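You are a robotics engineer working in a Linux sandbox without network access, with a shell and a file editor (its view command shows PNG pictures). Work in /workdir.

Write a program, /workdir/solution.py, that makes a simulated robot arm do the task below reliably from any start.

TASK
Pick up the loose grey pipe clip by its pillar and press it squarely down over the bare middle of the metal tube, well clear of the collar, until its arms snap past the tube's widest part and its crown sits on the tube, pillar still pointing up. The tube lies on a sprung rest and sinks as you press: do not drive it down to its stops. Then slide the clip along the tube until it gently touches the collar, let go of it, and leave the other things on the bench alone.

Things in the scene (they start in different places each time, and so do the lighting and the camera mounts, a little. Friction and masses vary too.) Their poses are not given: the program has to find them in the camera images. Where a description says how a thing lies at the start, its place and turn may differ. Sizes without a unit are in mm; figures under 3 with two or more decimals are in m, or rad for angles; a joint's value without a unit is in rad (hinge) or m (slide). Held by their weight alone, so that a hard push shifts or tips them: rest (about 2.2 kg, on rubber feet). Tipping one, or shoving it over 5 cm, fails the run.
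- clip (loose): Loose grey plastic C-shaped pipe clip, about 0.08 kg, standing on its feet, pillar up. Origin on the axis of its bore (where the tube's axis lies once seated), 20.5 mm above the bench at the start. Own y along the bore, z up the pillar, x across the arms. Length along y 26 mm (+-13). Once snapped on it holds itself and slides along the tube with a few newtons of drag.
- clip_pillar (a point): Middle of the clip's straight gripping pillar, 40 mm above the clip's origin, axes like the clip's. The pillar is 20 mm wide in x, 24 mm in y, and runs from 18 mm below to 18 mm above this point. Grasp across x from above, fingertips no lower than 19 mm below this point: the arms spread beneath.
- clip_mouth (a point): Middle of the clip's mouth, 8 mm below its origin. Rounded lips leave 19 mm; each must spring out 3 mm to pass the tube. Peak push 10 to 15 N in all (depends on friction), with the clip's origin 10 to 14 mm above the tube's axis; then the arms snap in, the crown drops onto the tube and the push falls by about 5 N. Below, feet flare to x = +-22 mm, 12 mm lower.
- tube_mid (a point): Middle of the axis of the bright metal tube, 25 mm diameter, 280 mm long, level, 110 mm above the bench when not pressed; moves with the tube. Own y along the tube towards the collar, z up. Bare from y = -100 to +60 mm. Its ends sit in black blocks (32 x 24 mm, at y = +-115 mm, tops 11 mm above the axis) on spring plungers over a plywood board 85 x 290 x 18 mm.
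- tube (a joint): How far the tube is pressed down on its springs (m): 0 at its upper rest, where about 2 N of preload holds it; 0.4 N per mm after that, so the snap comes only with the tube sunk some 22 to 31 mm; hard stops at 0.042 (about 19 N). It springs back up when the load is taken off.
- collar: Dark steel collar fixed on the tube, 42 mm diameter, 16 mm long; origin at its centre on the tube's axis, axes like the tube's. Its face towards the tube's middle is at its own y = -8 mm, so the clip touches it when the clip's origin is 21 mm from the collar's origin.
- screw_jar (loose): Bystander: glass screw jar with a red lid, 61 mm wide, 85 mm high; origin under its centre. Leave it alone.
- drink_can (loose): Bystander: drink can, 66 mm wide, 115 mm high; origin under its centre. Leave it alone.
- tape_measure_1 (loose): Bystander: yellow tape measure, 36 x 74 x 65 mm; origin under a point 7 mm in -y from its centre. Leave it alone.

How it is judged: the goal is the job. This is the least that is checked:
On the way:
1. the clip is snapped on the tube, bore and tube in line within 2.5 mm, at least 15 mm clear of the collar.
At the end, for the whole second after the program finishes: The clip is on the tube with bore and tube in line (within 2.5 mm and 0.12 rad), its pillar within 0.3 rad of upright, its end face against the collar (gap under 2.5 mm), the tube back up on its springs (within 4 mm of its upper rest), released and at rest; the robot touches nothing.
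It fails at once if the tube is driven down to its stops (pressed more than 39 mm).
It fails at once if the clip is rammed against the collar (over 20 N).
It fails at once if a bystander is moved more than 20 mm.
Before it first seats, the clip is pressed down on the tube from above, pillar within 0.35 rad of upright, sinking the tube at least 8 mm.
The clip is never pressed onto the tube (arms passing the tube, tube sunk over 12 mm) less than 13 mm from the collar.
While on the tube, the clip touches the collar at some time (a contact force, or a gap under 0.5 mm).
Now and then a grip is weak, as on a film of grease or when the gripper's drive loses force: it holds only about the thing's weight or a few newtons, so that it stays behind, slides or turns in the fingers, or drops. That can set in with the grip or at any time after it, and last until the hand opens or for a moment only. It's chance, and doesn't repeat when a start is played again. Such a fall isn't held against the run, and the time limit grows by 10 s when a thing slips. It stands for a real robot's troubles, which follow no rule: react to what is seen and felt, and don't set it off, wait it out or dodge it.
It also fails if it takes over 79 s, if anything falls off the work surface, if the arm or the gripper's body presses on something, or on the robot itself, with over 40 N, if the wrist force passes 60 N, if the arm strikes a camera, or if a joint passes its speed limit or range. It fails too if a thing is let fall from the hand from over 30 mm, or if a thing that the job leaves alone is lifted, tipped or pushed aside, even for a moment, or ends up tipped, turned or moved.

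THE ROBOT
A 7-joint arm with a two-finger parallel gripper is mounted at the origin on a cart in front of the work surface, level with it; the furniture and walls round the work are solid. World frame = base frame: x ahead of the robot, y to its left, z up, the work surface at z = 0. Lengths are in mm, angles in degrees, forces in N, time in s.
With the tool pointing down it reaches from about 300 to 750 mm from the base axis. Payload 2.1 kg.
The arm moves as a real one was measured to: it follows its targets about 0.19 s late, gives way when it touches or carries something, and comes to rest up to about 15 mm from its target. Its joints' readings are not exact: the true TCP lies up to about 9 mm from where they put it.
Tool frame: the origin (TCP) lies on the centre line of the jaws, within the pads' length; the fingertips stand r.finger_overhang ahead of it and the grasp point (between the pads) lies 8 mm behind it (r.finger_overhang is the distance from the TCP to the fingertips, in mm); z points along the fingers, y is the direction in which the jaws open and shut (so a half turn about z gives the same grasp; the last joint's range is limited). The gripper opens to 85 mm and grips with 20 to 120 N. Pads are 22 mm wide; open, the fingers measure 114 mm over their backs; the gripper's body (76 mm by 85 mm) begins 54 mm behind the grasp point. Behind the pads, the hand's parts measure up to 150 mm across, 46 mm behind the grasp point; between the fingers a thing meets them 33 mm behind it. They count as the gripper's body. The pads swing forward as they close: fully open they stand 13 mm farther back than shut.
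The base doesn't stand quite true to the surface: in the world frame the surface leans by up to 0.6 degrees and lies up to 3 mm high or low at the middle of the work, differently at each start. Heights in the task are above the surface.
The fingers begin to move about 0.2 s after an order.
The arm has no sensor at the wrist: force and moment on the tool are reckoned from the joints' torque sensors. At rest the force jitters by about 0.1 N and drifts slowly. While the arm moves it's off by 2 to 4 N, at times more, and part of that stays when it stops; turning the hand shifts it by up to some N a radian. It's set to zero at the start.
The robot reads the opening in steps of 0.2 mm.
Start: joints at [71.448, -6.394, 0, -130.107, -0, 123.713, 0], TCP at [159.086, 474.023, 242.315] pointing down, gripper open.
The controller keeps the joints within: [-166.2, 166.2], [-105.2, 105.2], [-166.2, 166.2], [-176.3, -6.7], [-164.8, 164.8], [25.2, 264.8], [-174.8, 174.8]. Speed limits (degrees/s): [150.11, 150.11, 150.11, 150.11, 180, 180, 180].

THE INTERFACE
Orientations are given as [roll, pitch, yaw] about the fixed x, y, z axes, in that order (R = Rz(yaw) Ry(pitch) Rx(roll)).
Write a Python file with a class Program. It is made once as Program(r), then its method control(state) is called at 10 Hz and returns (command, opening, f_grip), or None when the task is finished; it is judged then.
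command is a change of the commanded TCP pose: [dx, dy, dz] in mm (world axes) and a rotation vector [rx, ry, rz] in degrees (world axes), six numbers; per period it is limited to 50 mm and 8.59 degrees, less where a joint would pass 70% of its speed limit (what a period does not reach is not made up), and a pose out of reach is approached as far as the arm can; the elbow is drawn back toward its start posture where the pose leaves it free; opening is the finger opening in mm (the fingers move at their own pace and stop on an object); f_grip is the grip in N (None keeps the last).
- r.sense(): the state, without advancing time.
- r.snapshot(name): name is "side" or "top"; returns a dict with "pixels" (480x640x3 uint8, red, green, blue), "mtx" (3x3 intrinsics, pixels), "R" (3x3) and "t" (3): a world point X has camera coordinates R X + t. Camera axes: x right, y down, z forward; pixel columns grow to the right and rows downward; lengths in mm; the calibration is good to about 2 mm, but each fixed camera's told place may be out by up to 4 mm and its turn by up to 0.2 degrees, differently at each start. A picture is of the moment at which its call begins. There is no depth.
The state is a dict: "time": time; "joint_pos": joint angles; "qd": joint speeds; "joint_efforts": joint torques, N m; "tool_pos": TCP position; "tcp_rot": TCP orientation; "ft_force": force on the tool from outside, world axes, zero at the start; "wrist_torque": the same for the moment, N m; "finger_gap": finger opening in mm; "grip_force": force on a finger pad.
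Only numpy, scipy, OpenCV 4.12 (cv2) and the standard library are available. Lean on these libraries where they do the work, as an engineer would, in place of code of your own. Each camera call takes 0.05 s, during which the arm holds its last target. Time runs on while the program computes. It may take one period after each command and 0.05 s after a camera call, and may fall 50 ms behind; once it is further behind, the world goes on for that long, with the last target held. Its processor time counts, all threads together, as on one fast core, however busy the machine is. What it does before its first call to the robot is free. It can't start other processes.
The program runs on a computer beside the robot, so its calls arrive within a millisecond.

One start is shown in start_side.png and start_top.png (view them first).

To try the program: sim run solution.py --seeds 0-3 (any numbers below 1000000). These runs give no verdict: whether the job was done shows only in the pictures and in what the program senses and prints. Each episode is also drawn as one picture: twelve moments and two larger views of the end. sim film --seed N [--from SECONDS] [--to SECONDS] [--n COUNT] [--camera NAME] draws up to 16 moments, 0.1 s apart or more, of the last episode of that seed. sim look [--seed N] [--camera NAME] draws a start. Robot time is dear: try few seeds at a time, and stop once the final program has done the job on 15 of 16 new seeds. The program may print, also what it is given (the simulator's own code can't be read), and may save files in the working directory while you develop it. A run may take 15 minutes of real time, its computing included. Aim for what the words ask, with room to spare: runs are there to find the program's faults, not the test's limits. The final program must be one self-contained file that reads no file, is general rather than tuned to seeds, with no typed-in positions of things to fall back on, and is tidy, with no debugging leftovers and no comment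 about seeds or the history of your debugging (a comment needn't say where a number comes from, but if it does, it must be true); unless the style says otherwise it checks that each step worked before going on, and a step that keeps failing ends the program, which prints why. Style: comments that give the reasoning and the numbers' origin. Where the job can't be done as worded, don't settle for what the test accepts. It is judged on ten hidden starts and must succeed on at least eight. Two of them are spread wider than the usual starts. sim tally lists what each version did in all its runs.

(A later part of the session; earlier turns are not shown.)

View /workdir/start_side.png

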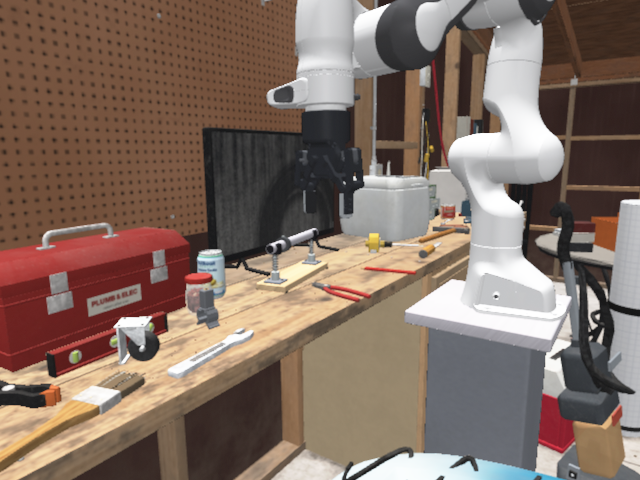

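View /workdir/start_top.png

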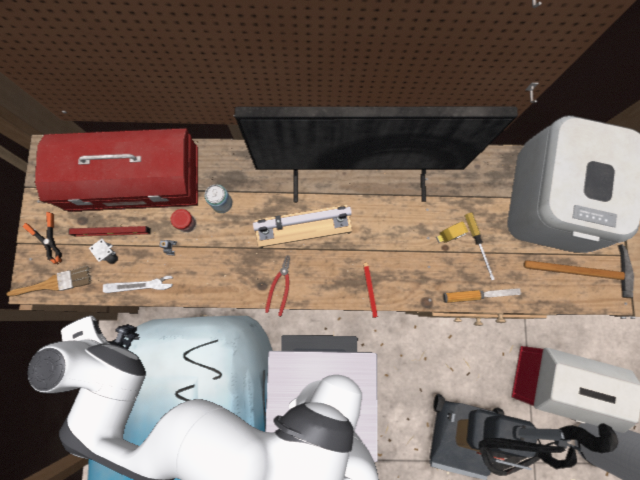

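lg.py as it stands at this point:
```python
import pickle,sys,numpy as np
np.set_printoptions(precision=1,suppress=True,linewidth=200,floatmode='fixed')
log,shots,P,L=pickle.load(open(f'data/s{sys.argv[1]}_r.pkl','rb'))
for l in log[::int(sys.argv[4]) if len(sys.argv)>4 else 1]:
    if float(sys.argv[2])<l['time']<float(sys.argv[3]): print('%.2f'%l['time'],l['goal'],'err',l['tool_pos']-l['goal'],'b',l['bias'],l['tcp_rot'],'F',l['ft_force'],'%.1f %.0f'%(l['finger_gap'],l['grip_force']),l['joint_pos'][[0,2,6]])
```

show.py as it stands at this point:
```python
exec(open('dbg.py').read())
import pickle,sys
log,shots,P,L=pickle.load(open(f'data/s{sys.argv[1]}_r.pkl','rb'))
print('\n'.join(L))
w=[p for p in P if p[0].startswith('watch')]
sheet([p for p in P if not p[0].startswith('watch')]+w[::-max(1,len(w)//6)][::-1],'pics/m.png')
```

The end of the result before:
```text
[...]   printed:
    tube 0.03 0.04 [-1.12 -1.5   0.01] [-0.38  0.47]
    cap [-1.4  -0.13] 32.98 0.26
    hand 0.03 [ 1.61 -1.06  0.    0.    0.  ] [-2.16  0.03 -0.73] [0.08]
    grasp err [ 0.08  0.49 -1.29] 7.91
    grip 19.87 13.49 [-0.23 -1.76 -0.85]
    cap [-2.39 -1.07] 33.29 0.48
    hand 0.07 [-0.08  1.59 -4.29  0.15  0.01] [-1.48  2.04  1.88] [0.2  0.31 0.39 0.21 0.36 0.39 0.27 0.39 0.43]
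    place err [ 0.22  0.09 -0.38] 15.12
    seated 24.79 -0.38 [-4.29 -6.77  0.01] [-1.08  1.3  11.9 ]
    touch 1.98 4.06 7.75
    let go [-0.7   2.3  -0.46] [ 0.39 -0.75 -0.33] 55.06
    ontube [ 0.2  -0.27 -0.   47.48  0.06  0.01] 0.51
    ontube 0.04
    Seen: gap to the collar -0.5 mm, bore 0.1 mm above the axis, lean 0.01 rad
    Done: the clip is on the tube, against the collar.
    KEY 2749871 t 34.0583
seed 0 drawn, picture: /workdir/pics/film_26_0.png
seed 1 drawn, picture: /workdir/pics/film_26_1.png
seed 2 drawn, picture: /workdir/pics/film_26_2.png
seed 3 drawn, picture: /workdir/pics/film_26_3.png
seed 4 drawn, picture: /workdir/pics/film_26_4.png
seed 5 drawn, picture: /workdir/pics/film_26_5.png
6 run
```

```bash
cd /workdir; python3 lg.py 0 0 32 4; echo; python3 lg.py 1 7.8 30 4;  python3 lg.py 5 7.8 30 6 | cut -c1-6,100-; python3 show.py 0 >/dev/null
```

View /workdir/pics/m.png

```text
0.40 [159.0 473.7 312.9] err [  1.1   3.3 -52.1] b [0.0 0.0 0.0] [180.0   0.0  71.4] F [-0.1 -0.3 -1.7] 59.0 0 [71.4 -0.0 -0.0]
1.32 [161.6 473.1 320.4] err [-2.6  0.6  2.6] b [-1.5 -4.4  5.2] [180.0  -0.5  71.4] F [ 0.6  0.7 -0.4] 55.1 0 [71.4  0.0  0.0]
1.72 [214.6 460.7 305.1] err [-35.1   5.3  11.4] b [-0.7 -2.0  2.1] [-179.8    0.3   64.7] F [-0.7  1.0 -0.8] 55.1 0 [70.0 -1.1  4.2]
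2.12 [310.2 438.4 277.3] err [-52.0   2.8  14.9] b [-0.7 -2.0  2.1] [-179.8    1.0   41.4] F [ 0.2 -0.7 -0.6] 55.1 0 [64.2 -4.6 18.2]
2.52 [414.4 414.1 247.1] err [-53.1  -1.0  15.2] b [-0.7 -2.0  2.1] [179.4   0.5  11.1] F [ 2.7 -2.6 -0.1] 55.1 0 [57.6 -8.8 37.7]
2.92 [493.0 395.7 224.3] err [-38.7  -6.4  10.3] b [-0.7 -2.0  2.1] [178.8  -0.2 -16.4] F [ 3.3 -4.0 -0.6] 55.1 0 [ 52.2 -11.9  56.1]
3.32 [514.7 390.7 214.9] err [-6.0 -7.2  3.4] b [4.7 9.5 2.7] [179.2  -0.8 -31.4] F [ 2.3 -6.5 -0.4] 55.1 0 [ 48.7 -12.7  66.5]
3.72 [514.7 390.7 162.2] err [ 0.6  2.3 33.5] b [2.3 5.6 2.7] [178.8  -0.6 -33.3] F [ 2.8 -6.0 -0.2] 55.1 0 [ 47.7 -11.3  68.5]
4.12 [514.7 390.7 109.6] err [ 1.9  0.2 20.8] b [2.3 5.6 2.7] [179.1  -0.2 -34.1] F [ 3.6 -6.8 -0.4] 55.1 0 [45.4 -9.1 68.5]
4.52 [514.7 390.7 106.5] err [ 1.0  1.4 -0.6] b [0.7 4.9 3.3] [179.6   0.1 -34.1] F [ 2.5 -6.6 -0.0] 55.1 0 [44.0 -7.4 68.5]
4.92 [514.7 390.7 106.5] err [ 2.0  2.3 -1.1] b [-1.5  2.2  3.9] [-179.9    0.4  -34.3] F [ 2.3 -6.4 -0.4] 55.1 0 [42.9 -6.3 68.5]
5.32 [514.7 390.7 106.5] err [ 0.4  2.5 -1.6] b [-2.0 -0.0  6.4] [-179.8    0.8  -34.3] F [ 2.7 -6.5 -0.9] 55.1 0 [42.2 -5.6 68.5]
5.72 [514.7 390.7 106.5] err [0.2 0.6 0.1] b [-2.0 -0.9  5.5] [-179.8    0.5  -33.9] F [ 3.1 -6.5 -1.1] 55.1 0 [41.6 -5.0 68.5]
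6.22 [511.4 388.2 102.2] err [2.3 2.2 2.1] b [-1.6 -1.1  6.5] [-179.9    0.3  -33.4] F [ 3.8 -6.1 -0.7] 55.1 0 [41.3 -4.5 68.5]
6.62 [511.0 387.9 101.7] err [-0.1  0.0 -0.4] b [-2.5 -1.3  6.5] [180.0   0.1 -33.5] F [ 3.0 -5.5  0.0] 55.1 0 [40.9 -4.1 68.9]
7.02 [511.0 387.9  85.1] err [-1.2 -0.8 14.0] b [-1.6 -1.2  6.2] [-179.9    0.0  -33.7] F [ 2.7 -5.6 -0.4] 55.1 0 [40.6 -3.7 69.3]
7.42 [511.0 387.9  63.1] err [-3.5 -2.6 12.7] b [ 2.3  2.0 -1.1] [-179.9   -0.0  -33.8] F [ 2.5 -6.8 -0.1] 55.1 0 [40.2 -3.2 69.5]
7.82 [511.0 387.9  61.7] err [-2.2 -1.6 -1.4] b [5.8 4.5 3.8] [-179.9   -0.1  -33.8] F [ 3.2 -6.5 -0.7] 55.1 0 [39.9 -2.9 69.6]
8.22 [511.0 387.9  61.7] err [1.1 0.8 1.8] b [3.0 2.4 0.4] [-179.5   -0.2  -33.8] F [ 2.6 -6.2 -0.3] 55.1 0 [39.6 -2.6 69.7]
8.62 [511.0 387.9  61.7] err [0.5 0.4 0.1] b [2.6 2.1 0.5] [-179.6   -0.1  -33.8] F [ 2.6 -6.4  0.1] 55.1 0 [39.4 -2.4 69.8]
9.02 [511.0 387.9  61.7] err [0.5 0.4 0.1] b [2.2 1.7 0.5] [-179.6   -0.1  -33.8] F [ 2.6 -6.3  0.2] 41.8 0 [39.2 -2.2 69.9]
9.42 [511.0 387.9  61.7] err [0.6 0.5 0.2] b [1.6 1.3 0.4] [-179.6   -0.1  -33.8] F [ 2.6 -6.5  1.5] 18.8 78 [39.1 -2.0 70.0]
9.82 [511.0 387.9  82.9] err [  0.8   0.7 -20.5] b [1.0 0.8 0.2] [-179.6   -0.1  -33.8] F [ 2.7 -6.8 -0.5] 18.8 78 [39.0 -1.9 70.0]
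10.22 [511.0 387.9 148.9] err [  4.5   4.1 -46.3] b [1.4 1.1 0.3] [-179.9    0.1  -33.8] F [ 2.8 -6.9 -2.9] 18.8 78 [38.9 -1.9 70.1]
10.62 [511.0 387.9 208.0] err [  3.9   4.3 -30.5] b [1.4 1.1 0.3] [-179.8    0.1  -33.7] F [ 2.6 -6.0 -1.2] 18.8 78 [38.9 -1.8 70.3]
11.02 [510.5 376.2 218.0] err [ 2.4 13.1 -4.1] b [-2.1 -2.9  7.5] [-179.9    0.1  -34.1] F [ 2.9 -5.9 -2.4] 18.8 78 [38.8 -1.8 70.7]
11.42 [507.1 298.8 218.0] err [ 7.6 47.6 -5.0] b [-0.7 -1.3  4.1] [178.6   0.2 -43.7] F [ 2.7 -6.0 -2.2] 18.8 78 [36.7 -3.0 77.1]
11.82 [502.3 187.5 218.0] err [11.4 53.3 -2.5] b [-0.7 -1.3  4.1] [177.8  -0.3 -64.8] F [ 1.0 -6.9 -1.4] 18.8 78 [32.5 -7.5 89.4]
12.22 [497.9  87.5 218.0] err [ 7.2 39.4 -1.7] b [-0.7 -1.3  4.1] [177.9  -0.8 -88.1] F [-1.0 -8.5 -1.2] 18.8 78 [ 26.0 -11.8 102.6]
12.62 [496.0  44.1 218.0] err [ 1.4  9.1 -1.5] b [-0.7 -1.3  4.1] [ 178.1   -1.0 -103.9] F [-2.2 -9.0 -1.3] 18.8 78 [ 20.0 -13.7 111.0]
13.02 [496.0  44.1 218.0] err [-0.0  1.2 -0.7] b [-0.5 -0.0  5.9] [ 178.5   -0.8 -106.8] F [-1.0 -9.0 -1.3] 18.8 78 [ 18.5 -13.1 113.0]
13.68 [494.4  43.0 197.0] err [ 2.3 -1.1 13.3] b [-1.7 -0.2  6.9] [ 179.8    0.5 -107.5] F [-2.0 -8.6 -0.5] 18.8 78 [ 16.8 -12.1 112.6]
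14.08 [493.4  42.3 183.4] err [-3.0 -0.8  3.3] b [0.3 0.7 5.9] [ 179.8    5.9 -107.6] F [-2.3 -8.2 -1.5] 18.8 78 [ 14.9 -12.1 105.8]
14.48 [493.4  42.3 183.4] err [-1.5  0.2  2.2] b [2.8 1.8 3.8] [-180.0    7.5 -107.2] F [-2.1 -9.2 -1.5] 18.8 78 [ 13.9 -11.5 103.4]
14.88 [493.4  42.3 183.4] err [-1.3 -0.4  1.2] b [3.6 0.9 2.1] [-179.9    8.0 -106.9] F [-1.8 -9.1 -2.0] 18.8 78 [ 12.6 -10.4 102.3]
15.28 [493.4  42.3 183.4] err [-1.2  0.4  0.2] b [4.5 1.3 2.4] [-180.0    8.0 -106.8] F [-2.2 -9.2 -1.4] 18.8 78 [ 11.5  -9.3 102.0]
15.73 [493.4  42.3 178.4] err [-0.8 -0.3  4.2] b [5.2 1.3 2.3] [-179.9    8.1 -106.8] F [-1.1 -8.7 -1.5] 18.8 78 [ 10.4  -8.3 101.7]
16.33 [493.4  42.3 168.4] err [0.8 0.1 4.2] b [5.0 0.7 2.3] [ 180.0    8.0 -106.8] F [-3.1 -8.2 -0.5] 18.8 78 [  9.6  -7.4 101.2]
16.98 [493.4  42.3 158.4] err [ 3.0 -0.8  8.6] b [5.0 0.8 2.3] [-179.7    8.2 -106.8] F [-1.9 -9.1  0.7] 18.8 78 [  8.8  -6.6 100.7]
17.65 [493.4  42.3 148.4] err [ 3.1 -0.6 11.8] b [4.9 0.6 2.3] [-179.8    8.2 -106.8] F [ -3.6 -10.3   2.0] 18.8 79 [  8.1  -5.9 100.2]
18.41 [493.4  42.3 138.4] err [ 3.3 -0.4 16.0] b [4.8 0.1 2.3] [-179.8    8.3 -106.8] F [-3.1 -9.7  5.8] 18.8 79 [ 7.5 -5.2 99.9]
19.07 [493.4  42.3 128.4] err [ 3.4 -0.1 19.4] b [ 4.6 -0.7  2.3] [-179.8    8.3 -106.8] F [-3.1 -9.6  7.9] 18.8 79 [ 7.0 -4.6 99.5]
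19.83 [493.4  42.3 120.8] err [ 3.0 -0.3 17.0] b [ 4.2 -1.9  2.3] [-179.9    8.2 -106.8] F [-2.8 -7.6  5.7] 18.8 80 [ 6.4 -3.9 99.1]
20.48 [496.4  42.1 140.1] err [ 0.0 -0.0 -6.0] b [  1.2  -1.4 -11.0] [ 180.0    8.1 -106.8] F [-3.3 -7.4  7.6] 18.8 80 [ 6.0 -3.4 99.0]
20.88 [495.5  42.3 147.7] err [  1.2  -0.3 -10.1] b [ 1.2 -1.4 -3.4] [-179.9    8.2 -106.8] F [-6.4 -8.5  4.8] 18.8 80 [ 5.6 -3.1 99.0]
21.28 [494.2  42.7 147.7] err [ 2.3 -0.8 -3.1] b [ 1.2 -1.4 -0.1] [-179.7    8.5 -106.8] F [-4.6 -8.6  2.8] 18.8 80 [ 5.2 -2.8 99.0]
21.68 [494.0  42.8 147.7] err [ 2.5 -0.8 -2.9] b [ 1.2 -1.4  2.3] [-179.7    8.4 -106.6] F [-3.6 -8.4  1.9] 18.8 80 [ 5.0 -2.6 99.0]
22.08 [494.6  44.9 147.7] err [ 1.7 -2.8 -1.4] b [ 1.2 -1.4  3.6] [-179.6    8.3 -106.4] F [-2.9 -8.3  1.8] 18.8 80 [ 4.8 -2.4 99.1]
22.48 [497.1  53.3 147.7] err [ -0.6 -10.5  -0.4] b [ 1.2 -1.4  4.0] [-179.7    7.9 -106.6] F [ -3.3 -11.3   1.1] 18.8 80 [  4.7  -2.1 100.1]
22.88 [499.7  61.8 147.7] err [ -1.6 -13.5   1.5] b [ 1.2 -1.4  2.9] [-179.6    7.9 -106.8] F [ -2.3 -11.6   0.6] 18.8 80 [  4.7  -1.5 101.0]
23.28 [502.4  70.1 147.7] err [ -2.3 -15.5   1.3] b [ 1.2 -1.4  0.8] [-179.7    7.9 -106.8] F [ -3.3 -12.7   0.6] 18.8 80 [  4.7  -0.7 101.7]
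23.68 [504.9  78.6 147.7] err [ -2.5 -16.9   0.6] b [ 1.2 -1.4  0.9] [-179.9    7.9 -106.8] F [ -3.8 -13.4   1.5] 18.8 80 [  4.7  -0.0 102.5]
24.08 [507.5  87.0 147.7] err [ -2.6 -17.7   0.4] b [ 1.2 -1.4  0.3] [ 180.0    7.9 -106.8] F [ -2.3 -13.4  -0.3] 18.8 80 [  5.0   0.6 103.3]
24.48 [510.2  95.3 147.7] err [ -2.7 -17.6   0.3] b [ 1.2 -1.4  0.1] [ 180.0    8.0 -106.8] F [ -3.7 -13.1   1.4] 18.8 80 [  5.5   0.9 104.2]
24.88 [511.2  98.8 147.7] err [ -1.8 -15.1   0.1] b [ 1.2 -1.4  0.0] [ 179.9    8.0 -106.8] F [ -4.2 -12.2   1.4] 18.8 80 [  6.0   1.1 104.9]
25.28 [512.3 102.2 147.7] err [ -1.8 -15.1   0.2] b [ 1.2 -1.4 -0.1] [ 179.9    8.1 -106.8] F [ -3.3 -13.0   0.9] 18.8 80 [  6.3   1.2 105.3]
25.68 [513.3 105.7 147.7] err [ -2.5 -17.4  -0.4] b [ 1.2 -1.4  0.1] [ 179.9    8.0 -106.8] F [ -3.4 -14.4   1.9] 18.8 80 [  6.4   1.2 105.5]
26.08 [514.4 109.1 147.7] err [ -3.4 -20.5  -0.4] b [ 1.2 -1.4  0.5] [ 179.9    7.8 -106.8] F [ -3.8 -15.6   2.7] 18.8 80 [  6.5   1.2 105.8]
26.48 [515.4 112.6 147.7] err [ -2.9 -18.9   0.3] b [ 1.2 -1.4  0.4] [ 180.0    7.8 -106.7] F [ -3.8 -15.8   1.2] 18.8 80 [  7.0   1.2 106.3]
26.88 [515.1 111.4 147.7] err [ -2.3 -17.0  -0.6] b [ 1.2 -1.4  1.0] [ 179.9    7.8 -106.7] F [ -4.1 -16.4   1.2] 18.8 80 [  7.0   1.2 106.4]
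27.28 [513.3 105.7 147.7] err [ -0.6 -11.4  -0.6] b [ 1.2 -1.4  1.6] [ 179.9    7.8 -106.8] F [ -3.9 -15.2   1.0] 18.8 80 [  7.0   1.2 106.4]
27.68 [511.6  99.9 147.7] err [ 1.2 -5.9 -0.6] b [ 1.2 -1.4  2.1] [ 179.9    7.8 -106.8] F [ -4.1 -12.4   1.0] 18.8 80 [  7.0   1.2 106.4]
28.08 [512.8  94.0 147.1] err [0.0 0.2 0.0] b [-0.0  4.4  2.7] [ 179.9    7.9 -106.9] F [-2.5 -9.7 -1.0] 47.0 0 [  7.1   1.2 106.4]
28.48 [512.8  94.0 147.1] err [0.0 0.4 0.1] b [-0.0  4.0  2.7] [ 179.8    7.9 -107.0] F [-2.4 -9.5 -1.0] 55.1 0 [  7.1   1.2 106.4]
28.88 [512.8  94.0 182.6] err [  1.6   1.1 -30.4] b [-0.0  3.9  2.7] [ 180.0    8.1 -106.9] F [-2.9 -9.1 -1.9] 55.1 0 [  7.1   1.2 106.4]
29.28 [512.8  94.0 218.0] err [  3.6   6.6 -15.7] b [-2.9 -0.4  7.5] [-179.9    9.1 -106.4] F [-1.8 -8.1 -2.1] 55.1 0 [  7.1   1.1 106.8]
29.68 [472.4 137.4 229.8] err [ 32.3 -31.1  -6.2] b [-2.1 -0.1  5.7] [ 179.7    9.0 -105.2] F [ 0.0 -9.6 -1.4] 55.1 0 [  7.7   1.1 106.9]
30.08 [377.4 239.3 257.5] err [ 58.2 -45.2 -15.7] b [-2.1 -0.1  5.7] [179.3   8.0 -92.6] F [ 0.8 -9.0 -1.1] 55.1 0 [ 14.7   6.0 106.5]
30.48 [267.7 357.1 289.5] err [ 54.0 -47.0 -12.4] b [-2.1 -0.1  5.7] [-179.9    7.7  -74.0] F [ 0.8 -7.5 -0.5] 55.1 0 [ 26.9  12.9 106.1]
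30.88 [182.7 448.3 314.3] err [ 32.2 -40.2  -8.1] b [-2.1 -0.1  5.7] [-178.5    7.5  -56.1] F [ 0.6 -8.3 -1.0] 55.1 0 [ 39.0  18.6 106.1]
31.28 [159.0 473.7 321.2] err [-1.2 -6.2  1.4] b [1.5 2.6 3.1] [-178.7    8.7  -46.5] F [ 3.3 -6.7 -1.2] 55.1 0 [ 46.1  20.2 106.1]

8.15 [417.5 248.1  58.7] err [ 0.1  0.5 -1.3] b [2.9 3.1 4.7] [-179.9    0.1  -12.2] F [-3.1  0.6  1.2] 55.1 0 [33.7 -2.8 41.7]
8.55 [417.5 248.1  58.7] err [ 0.3  0.6 -1.2] b [2.7 2.5 5.8] [-179.8    0.2  -12.2] F [-3.7  0.2  1.3] 26.7 0 [33.4 -2.6 41.7]
8.95 [417.5 248.1  58.7] err [ 0.5  0.9 -0.7] b [2.2 1.6 6.2] [-179.8    0.1  -12.3] F [-4.1  0.8  0.2] 19.9 11 [33.3 -2.4 41.7]
9.35 [417.5 248.1  94.6] err [  3.4   2.9 -28.7] b [2.1 1.5 6.2] [-179.2   -0.4  -12.3] F [-3.9  1.4 -1.5] 19.9 10 [33.1 -2.3 41.7]
9.75 [417.5 248.1 165.4] err [  5.1   5.7 -38.9] b [2.1 1.5 6.2] [-179.1   -0.2  -11.8] F [-4.4  1.4 -0.5] 19.9 10 [33.1 -2.2 41.7]
10.15 [417.5 248.1 215.3] err [  4.0   5.4 -18.5] b [2.1 1.5 6.2] [-179.2   -0.1  -11.4] F [-2.7  0.9 -0.2] 19.9 10 [32.8 -2.0 41.9]
10.55 [424.7 221.7 218.0] err [-3.8 23.3  0.3] b [-0.1 -1.7  6.3] [-179.7    0.0  -12.9] F [-4.4  2.3 -1.3] 19.9 10 [32.1 -1.9 43.1]
10.95 [449.9 129.9 218.0] err [-5.6 51.6 -1.8] b [-0.1 -1.7  6.3] [179.8   0.1 -25.4] F [-4.7  2.9 -0.6] 19.9 10 [26.8 -4.4 48.4]
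11.35 [480.1  19.5 218.0] err [-8.8 49.0 -0.7] b [-0.1 -1.7  6.3] [179.8  -0.1 -46.2] F [-3.5  2.9 -2.0] 19.9 10 [18.1 -9.6 56.0]
11.75 [501.8 -59.8 218.0] err [-13.4  28.7   3.6] b [-0.1 -1.7  6.3] [-179.5   -0.3  -65.3] F [-4.8  4.4 -1.3] 19.9 10 [ 10.0 -13.4  63.3]
12.15 [505.1 -72.0 218.0] err [-2.9 -2.1  0.9] b [4.3 0.2 4.2] [-179.8   -0.9  -73.5] F [-4.2  3.6 -0.7] 19.9 10 [  6.1 -14.1  66.9]
12.55 [505.1 -72.0 218.0] err [ 1.4  0.1 -0.7] b [1.3 0.5 5.9] [180.0  -1.1 -74.2] F [-4.9  3.8  0.6] 19.9 10 [  5.0 -12.6  67.9]
13.27 [505.5 -74.4 199.2] err [-0.3  1.6 15.5] b [1.3 2.0 5.5] [179.8  -0.5 -75.0] F [-3.9  4.5  0.5] 19.9 10 [  3.3 -11.2  67.9]
13.67 [505.8 -76.9 180.4] err [-1.5  0.8  7.3] b [4.1 0.8 0.5] [178.6   0.2 -75.5] F [-3.4  4.5 -0.2] 19.9 10 [  1.7 -10.1  67.4]
14.07 [505.8 -76.9 180.4] err [ 1.6 -0.3 -2.0] b [2.6 1.6 4.4] [179.0   0.2 -75.1] F [-4.8  4.5 -0.6] 19.9 10 [ 0.3 -8.9 66.6]
14.47 [505.8 -76.9 180.4] err [ 2.2 -0.6 -1.6] b [-0.4  2.0  5.7] [179.5   0.1 -74.8] F [-4.9  4.5 -1.2] 19.9 10 [-0.8 -7.8 66.1]
14.87 [505.8 -76.9 180.4] err [ 0.4  0.1 -0.1] b [-0.4  2.0  6.0] [179.8   0.1 -74.7] F [-4.1  4.7 -1.2] 19.9 10 [-1.7 -6.9 66.0]
15.37 [505.8 -76.9 172.9] err [-0.7  0.2  4.6] b [-0.4  1.9  5.8] [-179.9    0.0  -74.6] F [-3.8  3.8 -0.4] 19.9 10 [-2.6 -6.0 65.9]
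15.97 [505.8 -76.9 162.9] err [-3.5  0.1  8.5] b [-0.0  0.7  5.8] [-179.7   -0.0  -74.6] F [-5.2  4.0 -0.6] 19.9 10 [-3.4 -5.4 65.7]
16.57 [505.8 -76.9 152.9] err [-0.5  0.2 12.6] b [0.0 0.4 5.8] [-179.3   -0.2  -74.6] F [-4.1  4.2  1.6] 19.9 10 [-3.9 -4.7 65.7]
17.17 [505.8 -76.9 142.9] err [ 1.0  0.5 13.4] b [0.1 0.2 5.8] [-179.4   -0.2  -74.6] F [-3.2  5.2  3.1] 19.9 10 [-4.4 -4.2 65.7]
17.87 [505.8 -76.9 132.9] err [ 1.2  0.3 17.5] b [0.1 0.3 5.8] [-179.6   -0.1  -74.6] F [-3.2  5.6  5.1] 19.9 10 [-4.9 -3.7 65.7]
18.47 [505.8 -76.9 122.9] err [ 1.5  0.2 21.1] b [0.0 0.4 5.8] [-179.8   -0.1  -74.6] F [-5.0  3.9  7.6] 19.9 10 [-5.3 -3.3 65.7]
19.07 [505.8 -76.9 112.9] err [ 1.7  0.1 24.7] b [-0.1  0.8  5.8] [-179.9   -0.0  -74.6] F [-5.0  3.0  9.3] 19.9 10 [-5.7 -3.0 65.7]
19.67 [505.8 -76.9 105.3] err [ 1.8 -0.0 26.2] b [-0.2  1.2  5.8] [-179.9   -0.0  -74.6] F [-5.9  3.8 11.4] 19.9 10 [-6.0 -2.7 65.7]
20.32 [505.4 -77.0 100.1] err [ 2.2  0.1 28.0] b [-0.3  1.6  5.8] [-179.8   -0.0  -74.6] F [-6.4  3.5 11.7] 19.9 10 [-6.2 -2.4 65.7]
20.92 [504.7 -77.2  94.9] err [ 2.8  0.3 29.9] b [-0.4  2.1  5.8] [-179.8   -0.1  -74.6] F [-6.5  2.8 13.3] 20.1 10 [-6.4 -2.2 65.7]
21.52 [504.3 -77.3  92.3] err [ 3.1  0.2 23.4] b [-0.6  2.6  5.8] [-179.9   -0.0  -74.6] F [-5.5  4.0 12.0] 19.9 10 [-6.6 -2.0 65.7]
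21.97 [507.5 -77.0 127.7] err [  0.2  -0.0 -11.4] b [ -3.7   2.4 -15.3] [-179.8   -0.1  -74.6] F [-8.2  3.8 10.8] 19.9 10 [-6.8 -1.9 65.7]
22.37 [506.2 -77.4 137.6] err [ 1.4  0.0 -9.9] b [-3.7  2.4 -7.0] [-179.5   -0.1  -74.7] F [-5.0  4.1  5.9] 19.9 10 [-6.9 -1.8 65.7]
22.77 [506.2 -77.4 137.6] err [ 1.4  0.0 -4.9] b [-3.7  2.4 -3.1] [-179.5   -0.1  -74.7] F [-3.8  3.9  4.0] 19.9 10 [-7.0 -1.7 65.7]
23.17 [506.2 -77.4 137.6] err [ 1.5  0.1 -3.0] b [-3.7  2.4 -0.5] [-179.8    0.1  -74.7] F [-4.3  4.3  3.6] 19.9 10 [-7.1 -1.6 65.7]
23.57 [506.2 -77.4 137.6] err [ 1.6  0.2 -2.1] b [-3.7  2.4  1.2] [-180.0    0.1  -74.7] F [-3.8  4.3  3.0] 19.9 10 [-7.2 -1.5 65.7]
23.97 [504.4 -71.0 137.6] err [ 3.0 -4.5 -1.2] b [-3.7  2.4  2.3] [179.9   0.2 -74.5] F [-3.7  3.4  2.2] 19.9 10 [-7.2 -1.3 65.7]
24.37 [502.0 -62.6 137.6] err [ 4.7 -9.1 -0.4] b [-3.7  2.4  2.7] [179.8   0.3 -74.4] F [-5.1  0.4  2.4] 19.0 80 [-7.2 -0.9 65.9]
24.77 [499.5 -54.1 137.6] err [  5.8 -12.1   0.3] b [-3.7  2.4  2.3] [179.8   0.4 -74.7] F [-3.5 -0.2  2.4] 19.0 80 [-7.2 -0.4 66.8]
25.17 [497.1 -45.7 137.6] err [  5.8 -12.0   0.7] b [-3.7  2.4  1.6] [179.7   0.4 -74.8] F [-2.1  0.1  2.9] 19.0 80 [-7.0  0.4 67.8]
25.57 [494.8 -37.2 137.6] err [  5.6 -10.8   0.9] b [-3.7  2.4  0.9] [179.6   0.4 -74.7] F [-2.0  0.3  1.6] 19.0 80 [-6.3  0.8 69.0]
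25.97 [492.9 -29.9 137.6] err [ 5.2 -9.4  0.5] b [-3.7  2.4  0.2] [179.7   0.2 -74.7] F [-1.1  0.2  2.1] 19.0 80 [-5.6  1.0 70.1]
26.37 [492.1 -26.4 137.6] err [ 4.7 -8.4  0.5] b [-3.7  2.4 -0.1] [179.9   0.1 -74.7] F [-1.8  0.1  1.5] 19.0 80 [-5.1  1.1 70.7]
26.77 [491.1 -22.9 137.6] err [ 4.7 -8.5  0.2] b [-3.7  2.4 -0.3] [180.0   0.0 -74.7] F [-2.0 -0.8  2.5] 19.0 80 [-4.7  1.1 71.1]
27.17 [490.2 -19.5 137.6] err [ 4.8 -8.5  0.2] b [-3.7  2.4 -0.5] [180.0  -0.0 -74.7] F [-2.1 -1.1  1.9] 19.0 80 [-4.3  1.1 71.5]
27.57 [489.2 -16.0 137.6] err [ 4.9 -8.9  0.2] b [-3.7  2.4 -0.5] [180.0  -0.1 -74.6] F [-2.3 -1.1  1.4] 19.0 80 [-4.0  1.1 71.9]
27.97 [488.3 -12.5 137.6] err [  5.8 -12.2   0.2] b [-3.7  2.4 -0.8] [-179.9   -0.2  -74.6] F [-1.6 -2.3  1.7] 19.0 80 [-3.9  1.1 72.1]
28.37 [488.6 -13.7 137.6] err [  5.5 -11.0   0.3] b [-3.7  2.4 -1.0] [-179.9   -0.3  -74.6] F [-0.9 -3.6  1.5] 19.0 80 [-3.9  1.1 72.2]
28.77 [490.2 -19.5 137.6] err [ 3.9 -5.4  0.3] b [-3.7  2.4 -1.3] [-179.9   -0.3  -74.7] F [-0.9 -1.1  1.3] 19.0 80 [-3.9  1.1 72.2]
29.17 [494.0 -25.0 137.9] err [-0.0 -0.0 -0.0] b [-6.0  3.7 -1.8] [-179.9   -0.3  -74.7] F [-0.7  2.3  1.3] 19.0 80 [-3.9  1.0 72.2]
29.57 [494.0 -25.0 137.9] err [-4.5  1.2 -3.6] b [-2.9  3.0  0.6] [179.6  -0.1 -74.6] F [-3.2  4.3  1.0] 55.1 0 [-3.8  1.0 72.2]
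29.97 [494.0 -25.0 140.7] err [-3.1  0.7 -5.2] b [1.1 1.9 3.8] [179.7  -0.2 -74.6] F [-4.0  4.3  0.4] 55.1 0 [-3.8  1.0 72.2]
8.01 [0.3] 55.1 0 [ 42.1  -3.8 -91.0]
8.61 [] 19.5 41 [ 41.7  -3.4 -91.0]
9.21 [2.2] 19.9 13 [ 41.5  -3.1 -90.4]
9.81 [1.1] 19.9 13 [ 41.1  -2.9 -89.6]
10.41 .1 -0.9] 19.9 13 [ 39.2  -2.8 -87.7]
11.01  -1.2 -0.4] 19.9 13 [ 28.8  -9.6 -79.9]
11.61 1] 19.9 13 [ 21.1 -12.7 -74.1]
12.21 -0.8] 19.9 13 [ 19.4 -10.9 -73.2]
12.81  0.1] 19.9 13 [ 17.5  -8.9 -73.2]
13.62  0.4] 19.9 13 [ 16.0  -7.4 -73.2]
14.22  0.2] 19.9 13 [ 14.7  -6.0 -73.4]
14.82 .9 -0.1] 19.9 13 [ 13.6  -5.0 -73.9]
15.53 -0.4] 19.9 13 [ 12.7  -4.2 -74.0]
16.43  0.1] 19.9 13 [ 12.1  -3.5 -74.0]
17.46  2.1] 19.9 13 [ 11.5  -3.0 -74.0]
18.41  6.2] 19.9 13 [ 11.1  -2.6 -74.1]
19.36  9.9] 19.9 13 [ 10.7  -2.2 -74.1]
20.55 12.5] 19.9 13 [ 10.4  -1.9 -74.2]
21.66 .4 14.3] 19.9 13 [ 10.2  -1.6 -74.2]
22.86 .3 12.0] 19.0 89 [ 10.0  -1.4 -74.2]
23.56 4.7 -0.8  8.6] 19.0 89 [  9.9  -1.3 -74.2]
24.16  3.5] 19.0 88 [  9.8  -1.3 -74.2]
24.76  1.9] 19.0 88 [  9.7  -1.2 -74.2]
25.36  1.2] 19.0 88 [  9.7  -1.2 -74.2]
25.96 .3  1.5] 19.0 87 [  9.7  -0.6 -74.1]
26.56 .1  2.2] 19.0 87 [ 10.0   0.3 -72.5]
27.16  -5.5  1.6] 19.0 87 [ 11.1   0.5 -70.8]
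27.76  -5.6  2.0] 19.0 87 [ 12.1   0.7 -69.5]
28.36  -5.4  1.8] 19.0 87 [ 12.6   0.7 -68.9]
28.96  -7.1  3.0] 19.0 87 [ 12.9   0.7 -68.6]
29.56  -8.9  3.1] 19.0 87 [ 13.0   0.7 -68.4]
```

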